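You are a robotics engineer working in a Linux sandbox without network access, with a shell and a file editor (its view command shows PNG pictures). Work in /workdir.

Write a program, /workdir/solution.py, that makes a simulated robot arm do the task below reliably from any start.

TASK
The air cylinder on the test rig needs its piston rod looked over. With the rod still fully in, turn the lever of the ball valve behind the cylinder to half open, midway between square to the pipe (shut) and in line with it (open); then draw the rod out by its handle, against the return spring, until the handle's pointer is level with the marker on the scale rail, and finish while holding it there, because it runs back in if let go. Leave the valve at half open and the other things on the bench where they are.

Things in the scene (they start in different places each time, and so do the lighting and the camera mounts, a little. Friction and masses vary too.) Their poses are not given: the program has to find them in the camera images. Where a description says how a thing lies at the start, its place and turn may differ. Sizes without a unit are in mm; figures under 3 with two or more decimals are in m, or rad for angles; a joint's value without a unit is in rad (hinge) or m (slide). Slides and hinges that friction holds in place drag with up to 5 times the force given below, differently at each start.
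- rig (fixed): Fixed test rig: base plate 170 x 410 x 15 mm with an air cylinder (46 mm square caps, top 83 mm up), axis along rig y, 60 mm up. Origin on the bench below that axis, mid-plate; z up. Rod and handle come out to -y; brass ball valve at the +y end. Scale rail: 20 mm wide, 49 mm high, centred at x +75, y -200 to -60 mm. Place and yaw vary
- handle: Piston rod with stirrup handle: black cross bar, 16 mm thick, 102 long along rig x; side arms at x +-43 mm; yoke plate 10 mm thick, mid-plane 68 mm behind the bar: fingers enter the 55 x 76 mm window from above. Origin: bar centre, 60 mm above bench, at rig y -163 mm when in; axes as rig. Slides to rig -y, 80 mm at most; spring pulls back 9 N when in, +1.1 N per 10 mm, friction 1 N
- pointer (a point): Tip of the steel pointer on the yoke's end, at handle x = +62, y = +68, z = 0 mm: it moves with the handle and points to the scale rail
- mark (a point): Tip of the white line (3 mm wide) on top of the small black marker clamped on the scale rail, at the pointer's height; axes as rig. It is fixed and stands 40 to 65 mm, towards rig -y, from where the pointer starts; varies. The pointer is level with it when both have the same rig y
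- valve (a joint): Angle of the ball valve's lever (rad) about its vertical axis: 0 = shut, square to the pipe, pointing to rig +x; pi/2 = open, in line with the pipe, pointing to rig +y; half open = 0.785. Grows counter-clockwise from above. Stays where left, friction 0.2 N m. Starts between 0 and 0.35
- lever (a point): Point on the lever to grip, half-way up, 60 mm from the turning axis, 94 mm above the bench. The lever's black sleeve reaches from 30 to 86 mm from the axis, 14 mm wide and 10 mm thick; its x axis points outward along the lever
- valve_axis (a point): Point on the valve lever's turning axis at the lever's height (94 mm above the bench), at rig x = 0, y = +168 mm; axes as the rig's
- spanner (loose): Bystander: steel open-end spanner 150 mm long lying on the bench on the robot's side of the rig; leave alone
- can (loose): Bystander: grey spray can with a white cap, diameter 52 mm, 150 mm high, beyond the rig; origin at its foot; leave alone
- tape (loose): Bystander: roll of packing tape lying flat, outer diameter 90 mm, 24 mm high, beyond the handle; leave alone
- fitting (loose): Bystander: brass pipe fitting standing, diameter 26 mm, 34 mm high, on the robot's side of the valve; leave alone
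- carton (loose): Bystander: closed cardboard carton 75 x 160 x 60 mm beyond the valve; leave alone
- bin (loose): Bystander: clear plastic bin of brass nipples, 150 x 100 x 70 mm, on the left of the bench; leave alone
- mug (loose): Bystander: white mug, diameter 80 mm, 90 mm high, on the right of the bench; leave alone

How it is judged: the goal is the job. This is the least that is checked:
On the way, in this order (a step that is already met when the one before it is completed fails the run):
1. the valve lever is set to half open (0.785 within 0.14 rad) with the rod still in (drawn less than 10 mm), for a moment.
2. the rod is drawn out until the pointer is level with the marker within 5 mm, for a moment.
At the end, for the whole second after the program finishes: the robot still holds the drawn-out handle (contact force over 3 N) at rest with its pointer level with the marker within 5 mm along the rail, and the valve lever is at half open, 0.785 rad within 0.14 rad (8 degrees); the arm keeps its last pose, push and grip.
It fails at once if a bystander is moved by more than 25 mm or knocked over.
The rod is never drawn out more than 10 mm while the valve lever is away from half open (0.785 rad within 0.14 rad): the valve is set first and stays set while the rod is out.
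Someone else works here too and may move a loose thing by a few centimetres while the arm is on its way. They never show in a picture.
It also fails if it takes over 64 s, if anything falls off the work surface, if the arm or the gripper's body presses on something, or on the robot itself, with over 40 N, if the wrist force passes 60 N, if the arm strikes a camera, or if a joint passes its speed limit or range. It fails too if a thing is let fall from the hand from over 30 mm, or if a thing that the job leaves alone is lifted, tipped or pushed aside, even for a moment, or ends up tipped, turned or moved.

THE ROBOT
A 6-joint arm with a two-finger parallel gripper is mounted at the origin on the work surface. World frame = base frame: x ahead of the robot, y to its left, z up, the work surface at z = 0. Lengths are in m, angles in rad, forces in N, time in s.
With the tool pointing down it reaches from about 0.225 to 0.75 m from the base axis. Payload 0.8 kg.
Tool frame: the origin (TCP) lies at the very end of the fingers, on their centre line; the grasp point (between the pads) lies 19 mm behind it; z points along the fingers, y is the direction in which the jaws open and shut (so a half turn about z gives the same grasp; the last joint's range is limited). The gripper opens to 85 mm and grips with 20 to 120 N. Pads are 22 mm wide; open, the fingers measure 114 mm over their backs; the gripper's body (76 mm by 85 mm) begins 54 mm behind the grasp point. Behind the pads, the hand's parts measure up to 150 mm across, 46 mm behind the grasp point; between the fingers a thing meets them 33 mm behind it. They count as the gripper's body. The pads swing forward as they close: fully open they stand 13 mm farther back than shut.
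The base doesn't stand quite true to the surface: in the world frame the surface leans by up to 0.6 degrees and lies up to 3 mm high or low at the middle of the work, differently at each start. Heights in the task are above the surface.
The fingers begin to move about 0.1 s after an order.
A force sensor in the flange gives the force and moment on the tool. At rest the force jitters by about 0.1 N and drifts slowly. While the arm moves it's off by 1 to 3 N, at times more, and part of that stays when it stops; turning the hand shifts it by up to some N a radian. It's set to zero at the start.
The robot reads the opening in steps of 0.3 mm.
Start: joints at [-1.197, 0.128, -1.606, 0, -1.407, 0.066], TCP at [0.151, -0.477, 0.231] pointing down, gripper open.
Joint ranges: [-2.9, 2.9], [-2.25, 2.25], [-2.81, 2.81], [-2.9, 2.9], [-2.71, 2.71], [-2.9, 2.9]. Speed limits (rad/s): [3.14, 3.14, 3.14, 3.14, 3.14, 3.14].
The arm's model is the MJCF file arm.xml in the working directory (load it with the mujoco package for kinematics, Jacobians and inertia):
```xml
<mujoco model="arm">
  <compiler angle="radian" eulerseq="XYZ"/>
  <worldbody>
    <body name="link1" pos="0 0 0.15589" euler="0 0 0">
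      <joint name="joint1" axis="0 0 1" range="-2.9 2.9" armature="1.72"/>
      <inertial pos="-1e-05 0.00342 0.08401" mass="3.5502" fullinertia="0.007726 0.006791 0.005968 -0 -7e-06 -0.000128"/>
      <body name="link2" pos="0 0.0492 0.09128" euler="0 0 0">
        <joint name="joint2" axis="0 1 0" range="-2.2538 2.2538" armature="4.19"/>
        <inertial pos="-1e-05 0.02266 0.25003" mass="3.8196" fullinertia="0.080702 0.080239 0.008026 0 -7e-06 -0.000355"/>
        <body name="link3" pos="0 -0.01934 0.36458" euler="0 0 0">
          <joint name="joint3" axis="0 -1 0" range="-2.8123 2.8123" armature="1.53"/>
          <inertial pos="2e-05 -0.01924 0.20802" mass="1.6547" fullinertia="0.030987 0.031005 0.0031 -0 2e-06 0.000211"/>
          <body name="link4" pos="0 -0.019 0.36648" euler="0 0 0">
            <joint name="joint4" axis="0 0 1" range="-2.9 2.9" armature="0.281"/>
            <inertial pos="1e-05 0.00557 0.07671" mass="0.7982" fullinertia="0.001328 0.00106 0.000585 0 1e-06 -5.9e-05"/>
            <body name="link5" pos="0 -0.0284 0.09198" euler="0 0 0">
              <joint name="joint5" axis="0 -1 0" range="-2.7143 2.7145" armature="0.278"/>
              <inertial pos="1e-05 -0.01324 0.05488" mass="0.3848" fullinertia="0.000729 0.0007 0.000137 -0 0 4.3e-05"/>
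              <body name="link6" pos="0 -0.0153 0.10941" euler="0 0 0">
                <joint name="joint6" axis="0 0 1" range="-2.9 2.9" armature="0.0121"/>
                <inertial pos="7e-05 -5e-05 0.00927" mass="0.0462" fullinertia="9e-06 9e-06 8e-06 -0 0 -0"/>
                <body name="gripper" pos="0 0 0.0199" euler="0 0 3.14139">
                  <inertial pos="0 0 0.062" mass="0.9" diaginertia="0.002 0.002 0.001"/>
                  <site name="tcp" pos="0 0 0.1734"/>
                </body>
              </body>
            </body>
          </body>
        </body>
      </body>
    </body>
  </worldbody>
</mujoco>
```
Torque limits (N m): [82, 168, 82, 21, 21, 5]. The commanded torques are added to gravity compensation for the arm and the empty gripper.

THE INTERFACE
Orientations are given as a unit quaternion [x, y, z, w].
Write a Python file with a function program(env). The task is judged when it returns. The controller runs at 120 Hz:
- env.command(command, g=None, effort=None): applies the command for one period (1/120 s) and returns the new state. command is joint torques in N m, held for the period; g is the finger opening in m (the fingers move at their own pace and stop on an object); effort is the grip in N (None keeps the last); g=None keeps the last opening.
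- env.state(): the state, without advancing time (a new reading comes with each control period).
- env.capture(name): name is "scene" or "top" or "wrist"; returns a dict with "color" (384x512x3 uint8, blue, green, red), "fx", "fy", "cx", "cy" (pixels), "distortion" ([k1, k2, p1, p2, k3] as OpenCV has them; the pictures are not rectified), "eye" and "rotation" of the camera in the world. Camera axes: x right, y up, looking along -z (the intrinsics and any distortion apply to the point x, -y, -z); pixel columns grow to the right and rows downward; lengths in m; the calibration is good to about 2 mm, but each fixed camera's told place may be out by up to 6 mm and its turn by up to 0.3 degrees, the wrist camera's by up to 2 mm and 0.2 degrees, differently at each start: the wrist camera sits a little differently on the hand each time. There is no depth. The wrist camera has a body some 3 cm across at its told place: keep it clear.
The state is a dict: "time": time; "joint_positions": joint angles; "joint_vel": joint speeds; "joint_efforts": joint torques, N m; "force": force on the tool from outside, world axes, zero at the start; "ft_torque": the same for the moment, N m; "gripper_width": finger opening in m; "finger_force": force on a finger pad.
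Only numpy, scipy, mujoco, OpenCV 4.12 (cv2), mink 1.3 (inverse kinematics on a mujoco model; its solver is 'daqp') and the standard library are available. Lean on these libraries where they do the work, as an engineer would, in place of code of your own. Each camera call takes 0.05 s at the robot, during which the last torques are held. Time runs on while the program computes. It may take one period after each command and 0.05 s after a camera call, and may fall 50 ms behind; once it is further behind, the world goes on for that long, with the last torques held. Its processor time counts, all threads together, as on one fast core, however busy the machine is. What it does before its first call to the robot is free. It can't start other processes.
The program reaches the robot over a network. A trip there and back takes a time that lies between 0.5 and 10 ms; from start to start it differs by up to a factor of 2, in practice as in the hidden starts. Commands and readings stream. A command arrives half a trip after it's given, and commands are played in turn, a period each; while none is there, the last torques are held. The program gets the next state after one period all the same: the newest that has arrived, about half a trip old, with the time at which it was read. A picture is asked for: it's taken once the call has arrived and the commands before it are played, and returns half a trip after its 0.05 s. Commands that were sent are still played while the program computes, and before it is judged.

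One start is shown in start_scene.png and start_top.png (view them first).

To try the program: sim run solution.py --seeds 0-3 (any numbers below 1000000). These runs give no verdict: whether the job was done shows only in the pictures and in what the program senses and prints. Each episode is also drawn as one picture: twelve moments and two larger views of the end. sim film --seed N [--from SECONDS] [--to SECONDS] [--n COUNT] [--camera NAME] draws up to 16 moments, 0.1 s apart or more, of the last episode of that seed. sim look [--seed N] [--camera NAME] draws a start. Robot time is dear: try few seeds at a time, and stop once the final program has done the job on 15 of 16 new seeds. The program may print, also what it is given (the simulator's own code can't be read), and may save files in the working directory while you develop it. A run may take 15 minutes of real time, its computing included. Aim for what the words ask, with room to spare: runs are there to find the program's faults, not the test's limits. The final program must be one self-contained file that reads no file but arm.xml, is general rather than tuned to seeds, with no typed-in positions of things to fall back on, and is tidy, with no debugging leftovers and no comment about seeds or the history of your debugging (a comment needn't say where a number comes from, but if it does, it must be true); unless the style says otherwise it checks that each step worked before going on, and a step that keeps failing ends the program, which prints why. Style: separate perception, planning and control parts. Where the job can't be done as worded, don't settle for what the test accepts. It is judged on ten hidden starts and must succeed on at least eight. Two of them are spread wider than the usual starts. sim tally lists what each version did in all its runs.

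View /workdir/start_scene.png

View /workdir/start_top.png

```bash
cd /workdir; ls -la; cat arm.xml; sim --help; nproc; python -V
```

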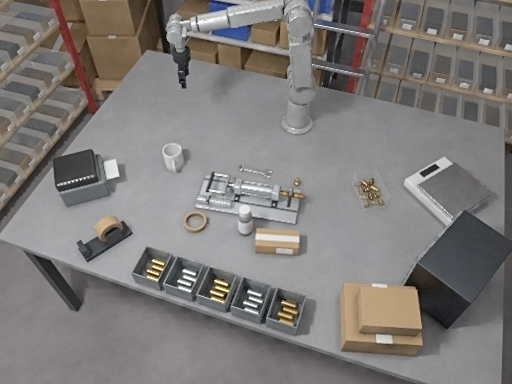

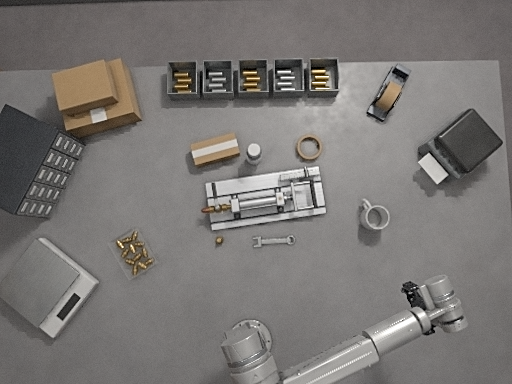

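```text
total 576
drwxr-xr-x  3 agent agent   4096 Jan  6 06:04 .
drwxr-xr-x 23 root  root    4096 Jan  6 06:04 ..
-rw-r--r--  1 agent agent   2066 Jan  1  1970 arm.xml
drwxr-xr-x  2 agent agent   4096 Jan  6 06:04 pics
-rw-r--r--  1 agent agent 280844 Jan  1  1970 start_scene.png
-rw-r--r--  1 agent agent 286924 Jan  1  1970 start_top.png
<mujoco model="arm">
  <compiler angle="radian" eulerseq="XYZ"/>
  <worldbody>
    <body name="link1" pos="0 0 0.15589" euler="0 0 0">
      <joint name="joint1" axis="0 0 1" range="-2.9 2.9" armature="1.72"/>
      <inertial pos="-1e-05 0.00342 0.08401" mass="3.5502" fullinertia="0.007726 0.006791 0.005968 -0 -7e-06 -0.000128"/>
      <body name="link2" pos="0 0.0492 0.09128" euler="0 0 0">
        <joint name="joint2" axis="0 1 0" range="-2.2538 2.2538" armature="4.19"/>
        <inertial pos="-1e-05 0.02266 0.25003" mass="3.8196" fullinertia="0.080702 0.080239 0.008026 0 -7e-06 -0.000355"/>
        <body name="link3" pos="0 -0.01934 0.36458" euler="0 0 0">
          <joint name="joint3" axis="0 -1 0" range="-2.8123 2.8123" armature="1.53"/>
          <inertial pos="2e-05 -0.01924 0.20802" mass="1.6547" fullinertia="0.030987 0.031005 0.0031 -0 2e-06 0.000211"/>
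          <body name="link4" pos="0 -0.019 0.36648" euler="0 0 0">
            <joint name="joint4" axis="0 0 1" range="-2.9 2.9" armature="0.281"/>
            <inertial pos="1e-05 0.00557 0.07671" mass="0.7982" fullinertia="0.001328 0.00106 0.000585 0 1e-06 -5.9e-05"/>
            <body name="link5" pos="0 -0.0284 0.09198" euler="0 0 0">
              <joint name="joint5" axis="0 -1 0" range="-2.7143 2.7145" armature="0.278"/>
              <inertial pos="1e-05 -0.01324 0.05488" mass="0.3848" fullinertia="0.000729 0.0007 0.000137 -0 0 4.3e-05"/>
              <body name="link6" pos="0 -0.0153 0.10941" euler="0 0 0">
                <joint name="joint6" axis="0 0 1" range="-2.9 2.9" armature="0.0121"/>
                <inertial pos="7e-05 -5e-05 0.00927" mass="0.0462" fullinertia="9e-06 9e-06 8e-06 -0 0 -0"/>
                <body name="gripper" pos="0 0 0.0199" euler="0 0 3.14139">
                  <inertial pos="0 0 0.062" mass="0.9" diaginertia="0.002 0.002 0.001"/>
                  <site name="tcp" pos="0 0 0.1734"/>
                </body>
              </body>
            </body>
          </body>
        </body>
      </body>
    </body>
  </worldbody>
</mujoco>usage: sim [-h] {run,look,film,tally} ...

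positional arguments:
  {run,look,film,tally}

options:
  -h, --help            show this help message and exit
4
Python 3.13.15
```

```bash
cd /workdir; for c in run look film tally; do sim $c --help; done; ls pics; sim look --seed 1 --camera wrist; sim look --seed 1 --camera top; sim tally
python -c "
import cv2
for n,(x,y) in dict(top=(190,130),scene=(180,140)).items():
    im=cv2.imread(f'start_{n}.png');cv2.imwrite(f'/tmp/{n}.png',cv2.resize(im[y:y+130,x:x+160],None,fx=6,fy=6,interpolation=cv2.INTER_CUBIC))
"; pip list 2>/dev/null
```

View /tmp/top.png

View /tmp/scene.png

```text
usage: sim run [-h] [--seeds SEEDS] [--film] program

positional arguments:
  program

options:
  -h, --help     show this help message and exit
  --seeds SEEDS
  --film
usage: sim look [-h] [--seed SEED] [--camera CAMERA]

options:
  -h, --help       show this help message and exit
  --seed SEED
  --camera CAMERA
usage: sim film [-h] [--seed SEED] [--from START] [--to STOP] [--n N]
                [--camera CAMERA]

options:
  -h, --help       show this help message and exit
  --seed SEED
  --from START
  --to STOP
  --n N
  --camera CAMERA
usage: sim tally [-h] [program]

positional arguments:
  program

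options:
  -h, --help  show this help message and exit
picture: /workdir/pics/look_1.png
picture: /workdir/pics/look_2.png
no runs yet
```

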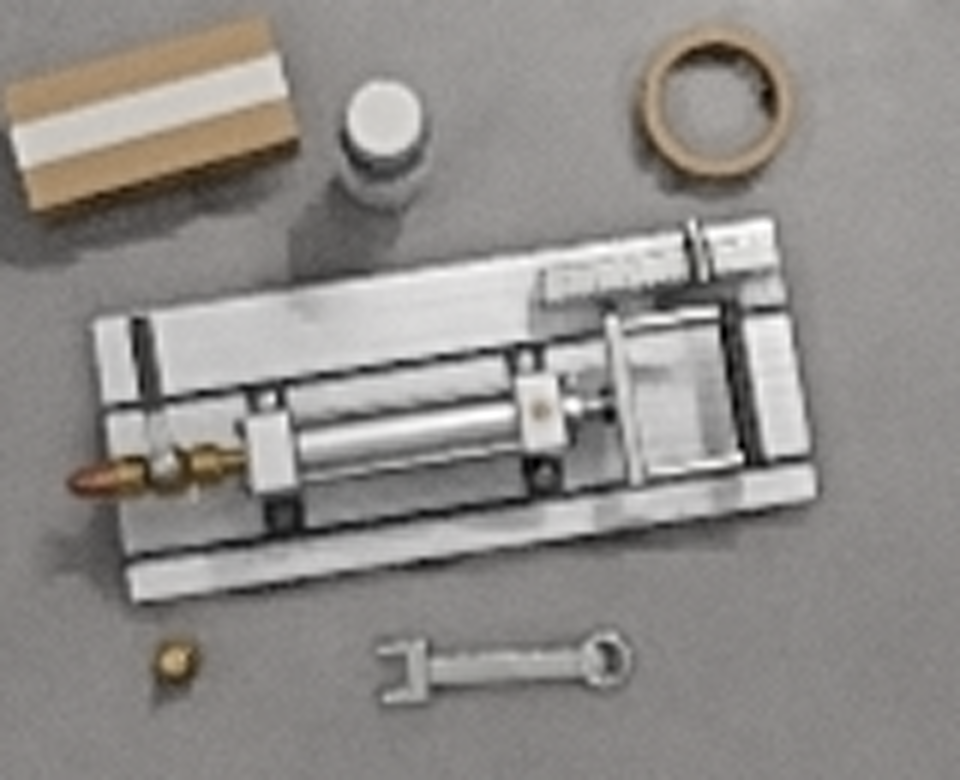

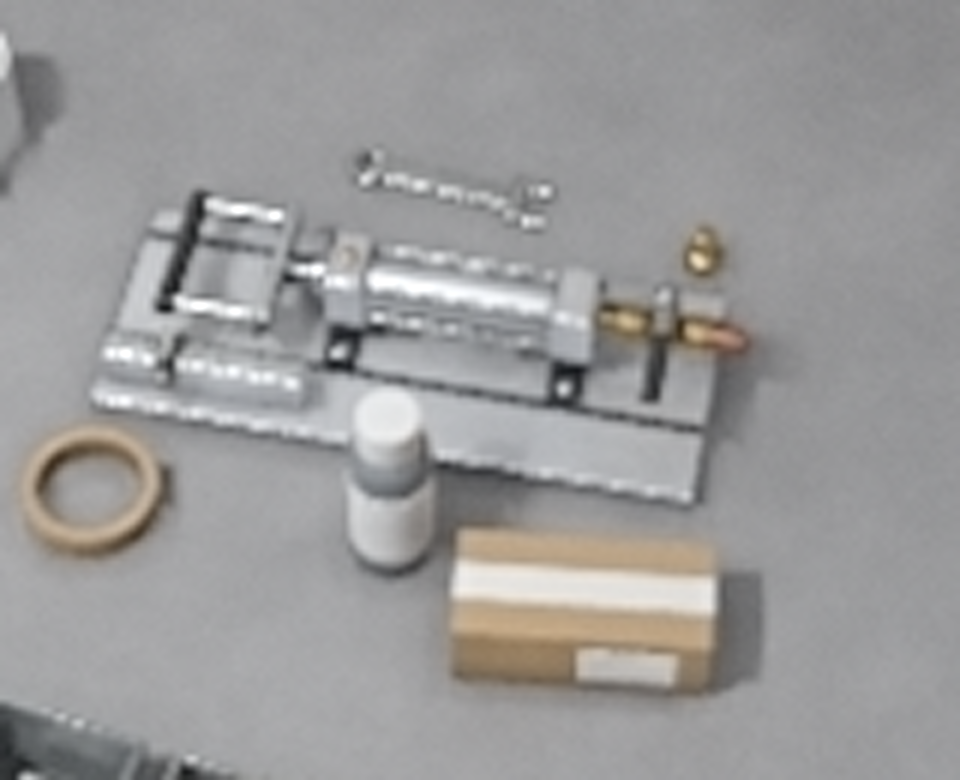

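View /workdir/pics/look_1.png

View /workdir/pics/look_2.png

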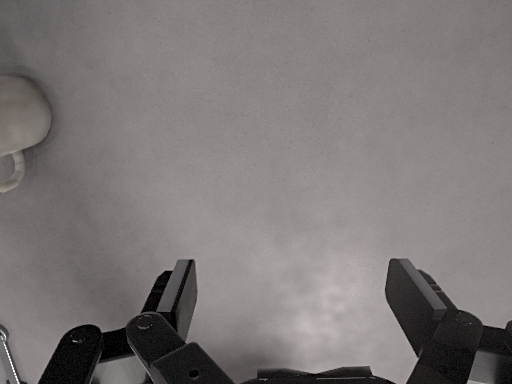

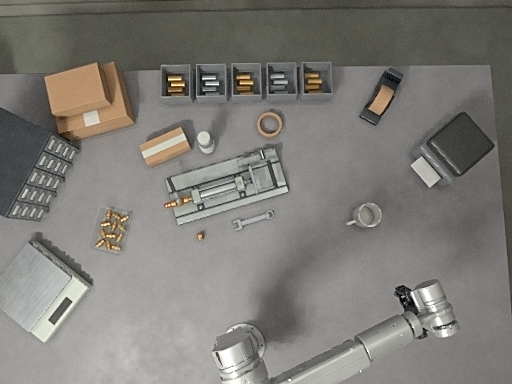

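```bash
cd /workdir; mkdir -p dev data; cat > dev/grab.py <<'E'
import pickle, numpy as np, glob
def program(env):
    s=env.state()
    d={n:env.capture(n) for n in ("top","scene","wrist")}
    d['state']=s
    k=len(glob.glob('data/grab_*'))
    import os
    name='data/grab_%d.pkl'%int(abs(d['top']['eye'][0])*1e7)
    pickle.dump(d,open(name,'wb'))
    print(name,s)
    for n in ("top","scene","wrist"): print(n,{k:np.round(v,4).tolist() for k,v in d[n].items() if k!='color'})
E
time sim run dev/grab.py --seeds 0-5; ls data
```

```text
seed 0: ran (1.45 s)
  peaks (forces smoothed over 0.04 s; joint_speed as a share of its limit): {'wrist_N': 0.03, 'joint_speed': 0.0}
  printed:
    data/grab_3622107.pkl {'time': 0.0, 'joint_positions': array([-1.19730176e+00,  1.28609614e-01, -1.60729684e+00,  1.37162335e-04,
           -1.40699092e+00,  6.58884744e-02]), 'joint_vel': array([ 3.82137840e-04, -2.20828537e-04, -7.71640606e-04, -3.20356024e-04,
           -6.35123848e-04, -2.51157442e-05]), 'joint_efforts': array([-3.19759184e-02, -1.54867207e+01,  1.27201009e+01, -5.26191535e-01,
            1.30645936e-03,  3.97465407e-03]), 'force': array([0., 0., 0.]), 'ft_torque': array([-5.14734371e-05, -7.24247704e-04,  4.38104968e-04]), 'finger_force': 0.0, 'gripper_width': 0.085316}
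    top {'fx': 426.7866, 'fy': 426.7866, 'cx': 253.2967, 'cy': 195.1936, 'distortion': [-0.0315, 0.0, 0.0, 0.0, 0.0], 'eye': [0.3622, -0.0581, 1.4978], 'rotation': [-0.0383, 0.0356, 0.7088, -0.7035]}
    scene {'fx': 452.4659, 'fy': 452.4659, 'cx': 251.8847, 'cy': 189.9499, 'distortion': [-0.0613, 0.0, 0.0, 0.0, 0.0], 'eye': [1.5385, 0.3125, 1.5119], 'rotation': [0.1911, 0.2591, 0.7731, 0.5464]}
    wrist {'fx': 339.6116, 'fy': 339.6116, 'cx': 257.6713, 'cy': 189.4163, 'distortion': [-0.0806, 0.0, 0.0, 0.0, 0.0], 'eye': [0.1932, -0.5522, 0.3728], 'rotation': [0.0251, -0.1653, 0.9743, -0.151]}
seed 1: ran (1.45 s)
  peaks (forces smoothed over 0.04 s; joint_speed as a share of its limit): {'wrist_N': 0.03, 'joint_speed': 0.0}
  printed:
    data/grab_3570097.pkl {'time': 0.0, 'joint_positions': array([-1.19730666e+00,  1.28615830e-01, -1.60730312e+00,  1.25140900e-04,
           -1.40698856e+00,  6.59024425e-02]), 'joint_vel': array([-1.43676433e-04,  1.49362636e-04, -6.58410005e-04, -3.46389386e-05,
            8.23863977e-04,  6.36634184e-04]), 'joint_efforts': array([ 1.29798493e-01, -1.55506631e+01,  1.27134696e+01, -5.05661948e-01,
            7.07798405e-03,  9.18477831e-03]), 'force': array([0., 0., 0.]), 'ft_torque': array([0.00839444, 0.00559597, 0.00316312]), 'finger_force': 0.0, 'gripper_width': 0.085316}
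    top {'fx': 426.7866, 'fy': 426.7866, 'cx': 253.2967, 'cy': 195.1936, 'distortion': [-0.0315, 0.0, 0.0, 0.0, 0.0], 'eye': [0.357, -0.0383, 1.5173], 'rotation': [-0.0375, 0.036, 0.7133, -0.699]}
    scene {'fx': 452.4659, 'fy': 452.4659, 'cx': 251.8847, 'cy': 189.9499, 'distortion': [-0.0613, 0.0, 0.0, 0.0, 0.0], 'eye': [1.5532, 0.3003, 1.46], 'rotation': [0.1969, 0.2634, 0.7641, 0.555]}
    wrist {'fx': 339.6116, 'fy': 339.6116, 'cx': 257.6713, 'cy': 189.4163, 'distortion': [-0.0806, 0.0, 0.0, 0.0, 0.0], 'eye': [0.1932, -0.5522, 0.3728], 'rotation': [0.0251, -0.1653, 0.9743, -0.151]}
seed 2: ran (1.45 s)
  peaks (forces smoothed over 0.04 s; joint_speed as a share of its limit): {'wrist_N': 0.01, 'joint_speed': 0.0}
  printed:
    data/grab_3531983.pkl {'time': 0.0, 'joint_positions': array([-1.19728680e+00,  1.28614304e-01, -1.60730098e+00,  1.38414925e-04,
           -1.40699568e+00,  6.59068913e-02]), 'joint_vel': array([-0.00023834, -0.00032491,  0.00047253,  0.00026992,  0.00045824,
           -0.00058458]), 'joint_efforts': array([-6.96112680e-02, -1.54974339e+01,  1.27218857e+01, -5.30887531e-01,
            3.29150811e-03, -7.05007939e-03]), 'force': array([0., 0., 0.]), 'ft_torque': array([-0.00012886,  0.00121953,  0.00091964]), 'finger_force': 0.0, 'gripper_width': 0.085316}
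    top {'fx': 426.7866, 'fy': 426.7866, 'cx': 253.2967, 'cy': 195.1936, 'distortion': [-0.0315, 0.0, 0.0, 0.0, 0.0], 'eye': [0.3532, -0.0328, 1.5207], 'rotation': [0.0344, -0.0441, -0.7006, 0.7114]}
    scene {'fx': 452.4659, 'fy': 452.4659, 'cx': 251.8847, 'cy': 189.9499, 'distortion': [-0.0613, 0.0, 0.0, 0.0, 0.0], 'eye': [1.5549, 0.3167, 1.4969], 'rotation': [0.1855, 0.2646, 0.7685, 0.5523]}
    wrist {'fx': 339.6116, 'fy': 339.6116, 'cx': 257.6713, 'cy': 189.4163, 'distortion': [-0.0806, 0.0, 0.0, 0.0, 0.0], 'eye': [0.1932, -0.5522, 0.3728], 'rotation': [0.0251, -0.1653, 0.9743, -0.151]}
seed 3: ran (1.45 s)
  peaks (forces smoothed over 0.04 s; joint_speed as a share of its limit): {'wrist_N': 0.02, 'joint_speed': 0.0}
  printed:
    data/grab_3538102.pkl {'time': 0.0, 'joint_positions': array([-1.19728681e+00,  1.28616351e-01, -1.60730397e+00,  1.41938396e-04,
           -1.40697931e+00,  6.58997385e-02]), 'joint_vel': array([-3.63266772e-04,  3.95229412e-04,  7.24766749e-05,  4.21647002e-04,
           -1.52136099e-04, -4.05519021e-04]), 'joint_efforts': array([-1.55238279e-01, -1.56374307e+01,  1.26920389e+01, -5.31157208e-01,
           -4.90176573e-03, -1.39182672e-03]), 'force': array([0., 0., 0.]), 'ft_torque': array([-0.00660848,  0.00103507,  0.00503781]), 'finger_force': 0.0, 'gripper_width': 0.085316}
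    top {'fx': 426.7866, 'fy': 426.7866, 'cx': 253.2967, 'cy': 195.1936, 'distortion': [-0.0315, 0.0, 0.0, 0.0, 0.0], 'eye': [0.3538, -0.0434, 1.5187], 'rotation': [0.0366, -0.03, -0.6981, 0.7144]}
    scene {'fx': 452.4659, 'fy': 452.4659, 'cx': 251.8847, 'cy': 189.9499, 'distortion': [-0.0613, 0.0, 0.0, 0.0, 0.0], 'eye': [1.5419, 0.3074, 1.5035], 'rotation': [0.1833, 0.2611, 0.7702, 0.5523]}
    wrist {'fx': 339.6116, 'fy': 339.6116, 'cx': 257.6713, 'cy': 189.4163, 'distortion': [-0.0806, 0.0, 0.0, 0.0, 0.0], 'eye': [0.1932, -0.5522, 0.3728], 'rotation': [0.0251, -0.1653, 0.9743, -0.151]}
seed 4: ran (1.45 s)
  peaks (forces smoothed over 0.04 s; joint_speed as a share of its limit): {'wrist_N': 0.03, 'joint_speed': 0.0}
  printed:
    data/grab_3544428.pkl {'time': 0.0, 'joint_positions': array([-1.19730415e+00,  1.28616707e-01, -1.60730046e+00,  1.34607336e-04,
           -1.40698592e+00,  6.58995438e-02]), 'joint_vel': array([-8.11372332e-05,  1.95316030e-04, -2.26426390e-04, -3.42641726e-04,
           -3.54532354e-04,  1.55562787e-04]), 'joint_efforts': array([ 1.03379731e-01, -1.56042656e+01,  1.26981148e+01, -5.06677894e-01,
           -1.56927262e-02, -5.36511636e-03]), 'force': array([0., 0., 0.]), 'ft_torque': array([ 0.00117229, -0.00219258,  0.01026019]), 'finger_force': 0.0, 'gripper_width': 0.085316}
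    top {'fx': 426.7866, 'fy': 426.7866, 'cx': 253.2967, 'cy': 195.1936, 'distortion': [-0.0315, 0.0, 0.0, 0.0, 0.0], 'eye': [0.3544, -0.0496, 1.5235], 'rotation': [0.042, -0.0348, -0.702, 0.7101]}
    scene {'fx': 452.4659, 'fy': 452.4659, 'cx': 251.8847, 'cy': 189.9499, 'distortion': [-0.0613, 0.0, 0.0, 0.0, 0.0], 'eye': [1.5631, 0.3394, 1.4902], 'rotation': [0.194, 0.2718, 0.7631, 0.5533]}
    wrist {'fx': 339.6116, 'fy': 339.6116, 'cx': 257.6713, 'cy': 189.4163, 'distortion': [-0.0806, 0.0, 0.0, 0.0, 0.0], 'eye': [0.1932, -0.5522, 0.3728], 'rotation': [0.0251, -0.1653, 0.9743, -0.151]}
seed 5: ran (1.45 s)
  peaks (forces smoothed over 0.04 s; joint_speed as a share of its limit): {'wrist_N': 0.05, 'joint_speed': 0.0}
  printed:
    data/grab_3546775.pkl {'time': 0.0, 'joint_positions': array([-1.19729212e+00,  1.28607849e-01, -1.60730437e+00,  1.28908331e-04,
           -1.40698877e+00,  6.58927509e-02]), 'joint_vel': array([ 2.08409170e-04,  8.17362807e-04, -3.79764557e-04, -6.80824552e-04,
            2.31210888e-04, -3.68142370e-05]), 'joint_efforts': array([-5.77218703e-02, -1.54811523e+01,  1.27184459e+01, -5.20304270e-01,
           -3.83650036e-03,  4.59275793e-03]), 'force': array([0., 0., 0.]), 'ft_torque': array([-0.00987431, -0.0034729 , -0.00084242]), 'finger_force': 0.0, 'gripper_width': 0.085316}
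    top {'fx': 426.7866, 'fy': 426.7866, 'cx': 253.2967, 'cy': 195.1936, 'distortion': [-0.0315, 0.0, 0.0, 0.0, 0.0], 'eye': [0.3547, -0.0403, 1.5065], 'rotation': [-0.0336, 0.0377, 0.7118, -0.7006]}
    scene {'fx': 452.4659, 'fy': 452.4659, 'cx': 251.8847, 'cy': 189.9499, 'distortion': [-0.0613, 0.0, 0.0, 0.0, 0.0], 'eye': [1.5448, 0.2959, 1.4951], 'rotation': [0.1928, 0.2585, 0.7784, 0.5386]}
    wrist {'fx': 339.6116, 'fy': 339.6116, 'cx': 257.6713, 'cy': 189.4163, 'distortion': [-0.0806, 0.0, 0.0, 0.0, 0.0], 'eye': [0.1932, -0.5522, 0.3728], 'rotation': [0.0251, -0.1653, 0.9743, -0.151]}
6 run
grab_3531983.pkl
grab_3538102.pkl
grab_3544428.pkl
grab_3546775.pkl
grab_3570097.pkl
grab_3622107.pkl

real	0m9.433s
user	0m0.027s
sys	0m0.007s
```

```bash
cd /workdir; i=0; for f in 3622107 3570097 3531983 3538102 3544428 3546775; do mv data/grab_$f.pkl data/g$i.pkl; i=$((i+1)); done
cat > dev/v1.py <<'E'
import pickle,numpy as np,cv2,mujoco
from scipy.spatial.transform import Rotation as R
def proj(c,P):
    p=(P-np.array(c['eye']))@R.from_quat(c['rotation']).as_matrix()
    x=p[...,0]/-p[...,2];y=-p[...,1]/-p[...,2];r=x*x+y*y;k=1+c['distortion'][0]*r
    return np.stack([x*k*c['fx']+c['cx'],y*k*c['fy']+c['cy']],-1)
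T=[]
for i in range(6):
    d=pickle.load(open(f'data/g{i}.pkl','rb'))
    X,Y=np.meshgrid(np.arange(.8,.2,-.0015),np.arange(.45,-.45,-.0015),indexing='ij')
    uv=proj(d['top'],np.stack([X,Y,X*0+.015],-1)).astype('f4')
    T.append(cv2.remap(d['top']['color'],uv[...,0],uv[...,1],cv2.INTER_CUBIC))
cv2.imwrite('/tmp/a.png',np.vstack([np.hstack(T[i:i+2]) for i in (0,2,4)]))
m=mujoco.MjModel.from_xml_path('arm.xml');D=mujoco.MjData(m);D.qpos[:]=d['state']['joint_positions'];mujoco.mj_forward(m,D)
Rt=D.site_xmat[0].reshape(3,3);print(Rt,D.site_xpos,D.qfrc_bias)
print(Rt.T@(d['wrist']['eye']-D.site_xpos[0]),Rt.T@R.from_quat(d['wrist']['rotation']).as_matrix())
E
python dev/v1.py
```

View /tmp/a.png

```text
[[ 3.02955859e-01 -9.53004522e-01 -3.58973572e-04]
 [-9.53003684e-01 -3.02956069e-01  1.26454260e-03]
 [-1.31386804e-03 -4.09974525e-05 -9.99999136e-01]] [[ 0.15138434 -0.47617967  0.23066825]] [ 0.00000000e+00 -1.55928420e+01  1.26559591e+01 -5.11918487e-01
 -2.62220617e-03  3.10661017e-08]
[ 0.08494262 -0.01682932 -0.14225995] [[-4.85162191e-04  9.44496796e-01  3.28520270e-01]
 [ 9.99999333e-01  1.13996829e-04  1.14906830e-03]
 [ 1.04784106e-03  3.28520608e-01 -9.44496221e-01]]
```

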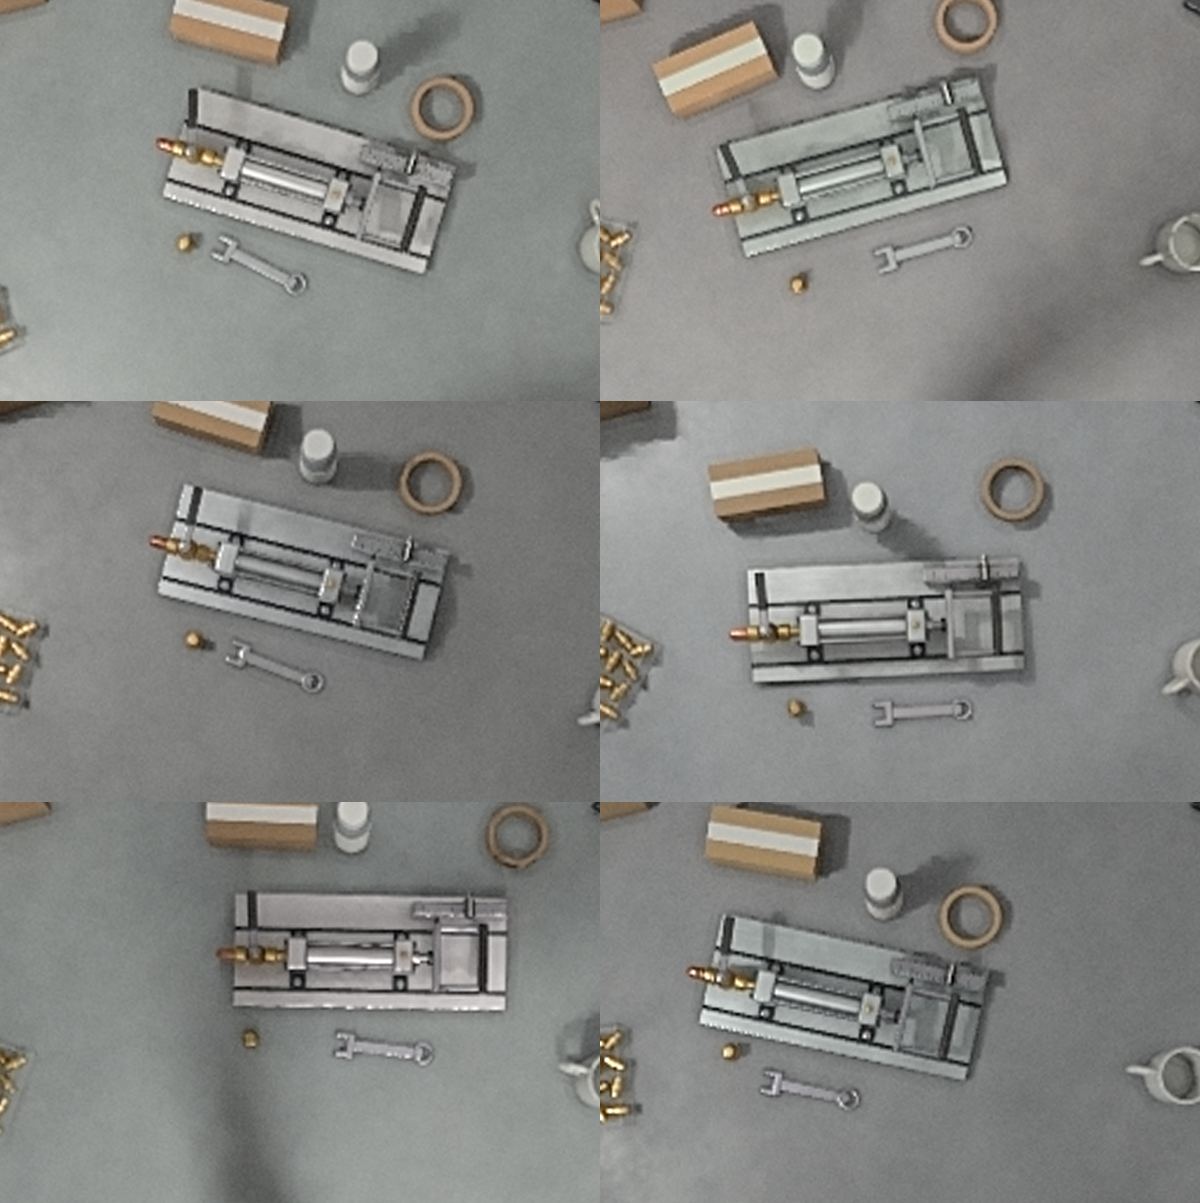

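```bash
cd /workdir; cat > dev/base.py <<'E'
import cv2
import mujoco
import numpy as np
from scipy.optimize import least_squares
from scipy.spatial.transform import Rotation

cv2.setNumThreads(1)
DT = 1 / 120
def rot_z(a):
    return Rotation.from_rotvec([0, 0, a]).as_matrix()

class Picture:
    def __init__(self, shot):
        self.color = shot["color"]
        self.gray = cv2.cvtColor(self.color, cv2.COLOR_BGR2GRAY).astype(np.float32)
        self.eye = np.asarray(shot["eye"], float)
        self.axes = Rotation.from_quat(shot["rotation"]).as_matrix() * [1, -1, -1]
        self.f = np.array([shot["fx"], shot["fy"]]); self.c=np.array([shot["cx"], shot["cy"]])
        self.dist = np.asarray(shot["distortion"], float)
    def project(self, P):
        p=(P-self.eye)@self.axes
        xy=p[...,:2]/p[...,2:]
        r=(xy*xy).sum(-1,keepdims=True)
        return xy*(1+self.dist[0]*r)*self.f+self.c
    def sample(self,img,P):
        uv=self.project(P).astype(np.float32)
        return cv2.remap(img,uv[...,0],uv[...,1],cv2.INTER_LINEAR)

def coarse(pic):
    step=.003
    xs=np.arange(.1,1.0,step); ys=np.arange(-.55,.55,step)
    X,Y=np.meshgrid(xs,ys,indexing='ij')
    img=pic.sample(pic.color,np.stack([X,Y,np.full_like(X,.02)],-1)).astype(np.float32)
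    g=np.log(img.mean(-1)+10)
    dark=cv2.morphologyEx(g,cv2.MORPH_BLACKHAT,np.ones((9,9),np.uint8))
    dark=cv2.GaussianBlur(np.minimum(dark,.7),(0,0),1)
    brass=cv2.GaussianBlur(np.clip((img[...,2]-img[...,0])/(img[...,2]+10)-.2,0,.3),(0,0),1.5)
    n=75
    o=np.arange(-n,n+1)*step
    U,V=np.meshgrid(o,o,indexing='ij')
    best=(-1,)
    for yaw in np.radians(np.arange(-60,61,2)):
        x=U*np.cos(yaw)+V*np.sin(yaw); y=-U*np.sin(yaw)+V*np.cos(yaw)
        t=((abs(abs(x)-.046)<.004)&(abs(y)<.205))|((abs(x)<.051)&(abs(y+.163)<.008))
        t=cv2.GaussianBlur(t.astype(np.float32),(0,0),1)
        t-= ((abs(x)<.08)&(abs(y)<.205))*t.sum()/((abs(x)<.08)&(abs(y)<.205)).sum()
        s=cv2.matchTemplate(dark,t.astype(np.float32),cv2.TM_CCORR_NORMED)
        _,v,_,(j,i)=cv2.minMaxLoc(s)
        if v>best[0]: best=(v,xs[i+n],ys[j+n],yaw)
    return best
E
cat > dev/v2.py <<'E'
from base import *
import pickle,time
T=[]
for i in range(6):
    d=pickle.load(open(f'data/g{i}.pkl','rb'));p=Picture(d['top'])
    t=time.time();v,x,y,a=coarse(p);print(v,x,y,a,time.time()-t)
    X,Y=np.meshgrid(np.arange(.15,-.15,-.001),np.arange(.3,-.3,-.001),indexing='ij')
    im=p.sample(p.color,np.stack([X,Y,X*0+.015],-1)@rot_z(a).T+[x,y,0])
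    cv2.rectangle(im,(95,65),(505,235),(0,0,255))
    T.append(im)
cv2.imwrite('/tmp/a.png',np.vstack([np.hstack(T[i:i+2]) for i in (0,2,4)]))
E
python dev/v2.py
```

View /tmp/a.png

```text
0.3890305161476135 0.5140000000000003 -0.012999999999999567 -0.2792526803190927 0.12646913528442383
0.3623671531677246 0.5380000000000004 0.05300000000000049 0.2792526803190927 0.11230850219726562
0.3181442320346832 0.5290000000000004 -0.0039999999999995595 -0.24434609527920614 0.12502813339233398
0.2712066173553467 0.4600000000000003 0.020000000000000462 0.06981317007977318 0.12515544891357422
0.37468379735946655 0.5620000000000004 -0.10899999999999965 0.0 0.11707448959350586
0.3063493072986603 0.4930000000000003 0.08600000000000052 -0.20943951023931956 0.11869502067565918
```

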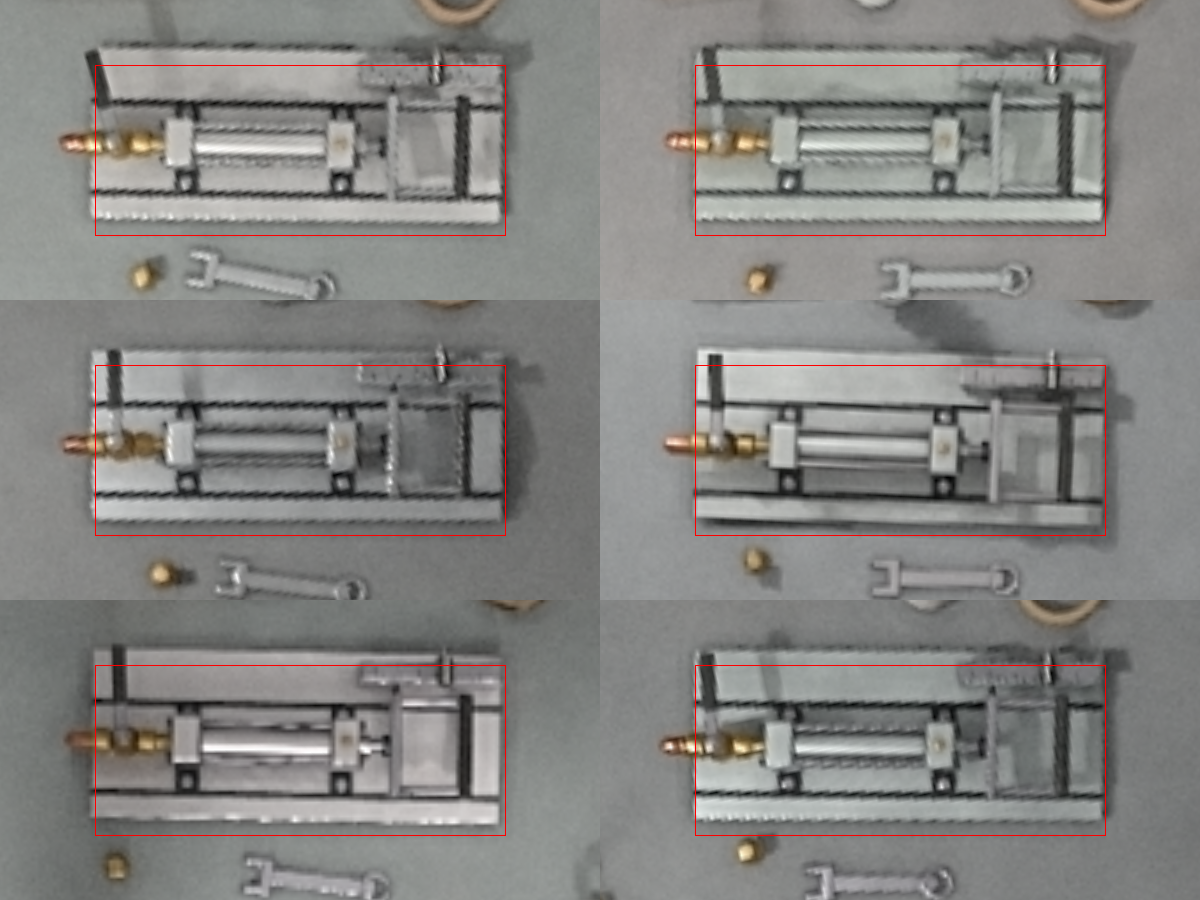

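```bash
cd /workdir; cat > dev/ctl.py <<'E'

def tool_down(yaw):
    return rot_z(yaw) @ np.diag([1.0, -1.0, -1.0])

class Arm:
    WN=np.array([18,18,20,24,24,40.])
    def __init__(self, env):
        self.env=env
        self.model=mujoco.MjModel.from_xml_path("arm.xml")
        self.data=mujoco.MjData(self.model)
        self.state=env.state()
        self.q=self.state["joint_positions"].copy()
        self.integral=np.zeros(6)
        self.log=[]
    def fk(self,q):
        self.data.qpos[:]=q
        mujoco.mj_kinematics(self.model,self.data);mujoco.mj_comPos(self.model,self.data)
        J=np.zeros((6,6));mujoco.mj_jacSite(self.model,self.data,J[:3],J[3:],0)
        return self.data.site_xpos[0].copy(),self.data.site_xmat[0].reshape(3,3).copy(),J
    def ik(self,p,R,q,n=2):
        for _ in range(n):
            p0,R0,J=self.fk(q)
            e=np.r_[p-p0,Rotation.from_matrix(R@R0.T).as_rotvec()]
            q=q+np.linalg.solve(J,e)
        return q
    def step(self,q,v,a,g=None,effort=None):
        s=self.state
        self.fk(s["joint_positions"]);mujoco.mj_crb(self.model,self.data)
        M=np.zeros((6,6));mujoco.mj_fullM(self.model,M,self.data.qM)
        e=q-s["joint_positions"];ev=v-s["joint_vel"]
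        self.integral+=M@(self.WN**2*e)*3*DT
        tau=M@(a+self.WN**2*e+1.6*self.WN*ev)+self.integral
        self.state=self.env.command(tau,g,effort)
        self.q=q
        self.log.append(np.r_[s['time'],q,s['joint_positions'],s['joint_vel'],tau,s['force'],v])
    def hold(self,T,**k):
        for _ in range(int(T/DT)): self.step(self.q,np.zeros(6),np.zeros(6),**k)
    def joint(self,q1,T):
        q0=self.q.copy();n=int(T/DT)
        for i in range(1,n+1):
            u=i/n
            self.step(q0+(q1-q0)*(10*u**3-15*u**4+6*u**5),(q1-q0)*(30*u**2-60*u**3+30*u**4)/T,(q1-q0)*(60*u-180*u**2+120*u**3)/T**2)
    def go(self,p,yaw,T):
        p0,R0,_=self.fk(self.q);q=self.q;y0=np.arctan2(R0[1,0],R0[0,0])
        for u in np.linspace(0,1,20): q=self.ik(p0+(p-p0)*u,tool_down(y0+(yaw-y0)*u),q,3)
        self.joint(q,T)
E
cat > dev/survey_main.py <<'E'
import pickle
def program(env):
    top=env.capture('top')
    arm=Arm(env)
    v,x,y,a=coarse(Picture(top))
    arm.hold(.1)
    shots=[]
    W=lambda *p: rot_z(a)@np.array(p)+[x,y,0]
    for p,yaw,T in [((0,-.13,.23),0,2.0),((0,-.14,.13),0,.9),((-.01,0,.23),0,1),((0,.168,.23),0,1),((.04,.168,.14),0,.9)]:
        arm.go(W(*p),a+yaw,T);arm.hold(.3)
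        shots.append(env.capture('wrist'));shots[-1]['q']=arm.state['joint_positions']
        print(np.round(arm.q-arm.state['joint_positions'],4),np.round(arm.integral,2),arm.state['force'].round(1))
    pickle.dump(dict(top=top,rig=(x,y,a),shots=shots,log=np.array(arm.log)),open('data/s_%d.pkl'%int(top['eye'][0]*1e7),'wb'))
E
cat dev/base.py dev/ctl.py dev/survey_main.py > dev/survey.py; python -c "import mujoco;print(mujoco.__version__, mujoco.mj_fullM.__doc__)"; sim run dev/survey.py --seeds 2
```

```text
3.10.0 mj_fullM(m: mujoco._structs.MjModel, d: mujoco._structs.MjData, dst: typing.Annotated[numpy.typing.NDArray[numpy.float64], "[m, n]", "flags.writeable", "flags.c_contiguous"]) -> None

Convert sparse inertia matrix into full (i.e. dense) matrix.

seed 2: stopped at 0.05 s: the program stopped with an error, or used up its computing time (0.05 s)
  peaks (forces smoothed over 0.04 s; joint_speed as a share of its limit): {'wrist_N': 0.01, 'joint_speed': 0.0}
  printed:
    Traceback (most recent call last):
      File "/workdir/dev/survey.py", line 102, in program
        arm.hold(.1)
        ~~~~~~~~^^^^
      File "/workdir/dev/survey.py", line 87, in hold
        for _ in range(int(T/DT)): self.step(self.q,np.zeros(6),np.zeros(6),**k)
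                                   ~~~~~~~~~^^^^^^^^^^^^^^^^^^^^^^^^^^^^^^^^^^^^
      File "/workdir/dev/survey.py", line 79, in step
        M=np.zeros((6,6));mujoco.mj_fullM(self.model,M,self.data.qM)
                          ~~~~~~~~~~~~~~~^^^^^^^^^^^^^^^^^^^^^^^^^^^
    TypeError: mj_fullM(): incompatible function arguments. The following argument types are supported:
        1. (m: mujoco._structs.MjModel, d: mujoco._structs.MjData, dst: typing.Annotated[numpy.typing.NDArray[numpy.float64], "[m, n]", "flags.writeable", "flags.c_contiguous"]) -> None
    
    Invoked with: <mujoco._structs.MjModel object at 0x7fc47a1c3c70>, array([[0., 0., 0., 0., 0., 0.],
           [0., 0., 0., 0., 0., 0.],
           [0., 0., 0., 0., 0., 0.],
           [0., 0., 0., 0., 0., 0.],
           [0., 0., 0., 0., 0., 0.],
           [0., 0., 0., 0., 0., 0.]]), array([0., 0., 0., 0., 0., 0., 0., 0., 0., 0., 0., 0., 0., 0., 0., 0., 0.,
           0., 0., 0., 0.])
1 run
```

```bash
cd /workdir; sed -i 's/mujoco.mj_crb(self.model,self.data)/mujoco.mj_makeM(self.model,self.data)/; s/mj_fullM(self.model,M,self.data.qM)/mj_fullM(self.model,self.data,M)/' dev/ctl.py; cat dev/base.py dev/ctl.py dev/survey_main.py > dev/survey.py; sim run dev/survey.py --seeds 2; ls data
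```

```text
seed 2: ran (9.1 s, 0.09 s of it while the program computed)
  peaks (forces smoothed over 0.04 s; joint_speed as a share of its limit): {'wrist_N': 1.03, 'joint_speed': 0.3}
  printed:
    [-0.0003  0.      0.     -0.0001  0.0001 -0.    ] [ 1.23  2.23  1.23 -0.05 -0.31 -0.06] [-0.5  1.2  0.2]
    [-0.     -0.0001  0.0001 -0.0001 -0.0001  0.0001] [-1.12  2.28 -1.26 -0.21  0.32 -0.06] [0.6 1.5 0.4]
    [-0.0002  0.     -0.0001 -0.0001  0.0002 -0.0005] [ 1.22 -2.26  1.25 -0.25 -0.32  0.06] [ 0.7  1.6 -0.1]
    [-0.0003 -0.0002 -0.0002  0.0001  0.0002 -0.0009] [ 1.26  2.36  1.29 -0.32 -0.31  0.06] [0.2 1.3 0.2]
    [-0.0001 -0.0001 -0.0002  0.0005  0.0001 -0.0002] [-1.15  2.51 -1.11 -0.09  0.32 -0.06] [-0.3  2.2 -0.3]
seed 2 drawn, picture: /workdir/pics/film_8_2.png
1 run
g0.pkl
g1.pkl
g2.pkl
g3.pkl
g4.pkl
g5.pkl
s_3531983.pkl
```

```bash
cd /workdir; mv data/s_3531983.pkl data/s2.pkl; cat > dev/v3.py <<'E'
from base import *
import pickle,sys
d=pickle.load(open(sys.argv[1],'rb'))
I=[cv2.resize(s['color'],None,fx=1.5,fy=1.5,interpolation=cv2.INTER_CUBIC) for s in d['shots']]
cv2.imwrite('/tmp/a.png',np.vstack([np.hstack(I[0:2]),np.hstack(I[3:5])]))
L=d['log'];np.set_printoptions(suppress=True,linewidth=150,precision=4)
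print(np.abs(L[:,1:7]-L[:,7:13]).max(0)); print(np.c_[L[:,0],L[:,1:7]-L[:,7:13],L[:,19:25]][::20][:30])
E
python dev/v3.py data/s2.pkl
```

View /tmp/a.png

```text
[0.0025 0.0023 0.0027 0.0005 0.0035 0.0056]
[[ 0.05    0.      0.      0.      0.      0.      0.     -0.0182 -0.0248 -0.0145  0.001  -0.0008 -0.0002]
 [ 0.3083  0.0004  0.      0.      0.      0.     -0.      2.44    0.1586  0.0482  0.1013  0.0144 -0.0014]
 [ 0.475   0.0013  0.0006  0.0006  0.     -0.     -0.0002  4.3575  2.0285  0.9874  0.181   0.0433 -0.0093]
 [ 0.6417  0.0009  0.0011  0.0013  0.     -0.0001 -0.0008  4.9279  2.5181  1.3811  0.2063  0.0272 -0.0295]
 [ 0.8083  0.0006  0.0006  0.0007  0.     -0.0003 -0.002   4.8176  2.0941  1.2591  0.202  -0.0259 -0.0699]
 [ 0.975   0.0005  0.0002  0.0003 -0.     -0.0005 -0.0013  4.0653  2.1277  1.17    0.1651 -0.1189 -0.0657]
 [ 1.1417  0.0004  0.0001  0.0001 -0.     -0.0008 -0.0008  2.7926  2.1081  1.0831  0.1048 -0.2278 -0.0644]
 [ 1.3083  0.0003  0.      0.     -0.0001 -0.0011 -0.0004  1.3267  1.977   1.0643  0.0403 -0.3755 -0.0645]
 [ 1.475   0.0001  0.      0.0001 -0.0001 -0.001  -0.0003 -0.2253  1.6928  1.1125 -0.0484 -0.4039 -0.0639]
 [ 1.6417 -0.      0.0001  0.0001 -0.0001 -0.0004 -0.0001 -1.4377  1.9095  1.093  -0.1083 -0.3626 -0.0631]
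 [ 1.8083 -0.0002  0.0001  0.0001 -0.0002 -0.0001 -0.0001 -1.9869  1.965   1.091  -0.1458 -0.341  -0.0618]
 [ 1.975  -0.0003  0.0001  0.0001 -0.0002  0.0001 -0.     -1.6791  2.0401  1.1175 -0.1502 -0.3366 -0.0618]
 [ 2.1417 -0.0003  0.      0.0001 -0.0002  0.0001 -0.     -0.2705  2.1789  1.2084 -0.1189 -0.3132 -0.0626]
 [ 2.3083 -0.0003  0.      0.     -0.0001  0.0001  0.      1.1262  2.2713  1.2449 -0.0552 -0.307  -0.0633]
 [ 2.475  -0.0003  0.      0.     -0.0001  0.0001  0.      1.0322  2.2706  1.2746 -0.0786 -0.2991 -0.0637]
 [ 2.6917 -0.0006 -0.0001 -0.0016 -0.0001  0.0024 -0.0002 -0.1475  5.2326 -3.7085 -0.08    0.8291 -0.0703]
 [ 2.8583 -0.0023 -0.0003 -0.0025 -0.0001  0.0029 -0.0001 -1.8341  5.1274 -3.4809 -0.1597  0.735  -0.0671]
 [ 3.025  -0.0016 -0.0002 -0.0014 -0.0001  0.0016 -0.0001 -1.1377  2.5249 -1.5891 -0.1709  0.3959 -0.0672]
 [ 3.1917 -0.0007 -0.0001 -0.0007 -0.0001  0.0009 -0.     -0.7994 -0.2831  0.4727 -0.2038  0.0311 -0.0648]
 [ 3.3583 -0.0003  0.     -0.0003 -0.0001  0.0004  0.     -0.8492 -0.5535  0.747  -0.2274 -0.0192 -0.0627]
 [ 3.525  -0.0002 -0.     -0.0001 -0.0001  0.0001  0.0001 -1.1391  2.1631 -1.2016 -0.2086  0.3073 -0.0628]
 [ 3.6917 -0.     -0.0001  0.0001 -0.0001 -0.0001  0.0001 -1.1867  2.2275 -1.2116 -0.2242  0.3149 -0.0618]
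 [ 3.9083  0.0008 -0.0003  0.0006 -0.0001 -0.0009  0.0011  3.6264 -1.7362  2.1147 -0.0983 -0.3518  0.005 ]
 [ 4.075   0.0024 -0.0019  0.0022 -0.0001 -0.0033  0.0051  5.42   -5.3721  3.5197 -0.0477 -0.7165  0.1114]
 [ 4.2417  0.0014 -0.0012  0.0012 -0.0001 -0.002   0.0036  3.2123 -3.5022  2.2518 -0.1359 -0.5633  0.1213]
 [ 4.4083  0.0008 -0.0006  0.0006 -0.0001 -0.0012  0.0022  0.0076 -1.544   0.5354 -0.2595 -0.3046  0.1054]
 [ 4.575   0.0004 -0.0003  0.0003 -0.0002 -0.0005  0.0008 -2.3096  0.0189 -0.5951 -0.3374 -0.0491  0.0746]
 [ 4.7417  0.0001 -0.0001  0.0001 -0.0002  0.     -0.0003 -1.4158 -0.4715 -0.1493 -0.3357 -0.0861  0.0554]
 [ 4.9083 -0.0001 -0.     -0.     -0.0001  0.0002 -0.0005  1.1532 -2.1828  1.1464 -0.2531 -0.3098  0.0605]
 [ 5.075  -0.0002  0.     -0.0001 -0.0001  0.0002 -0.0005  1.1477 -2.2047  1.2214 -0.2736 -0.2939  0.0555]]
```

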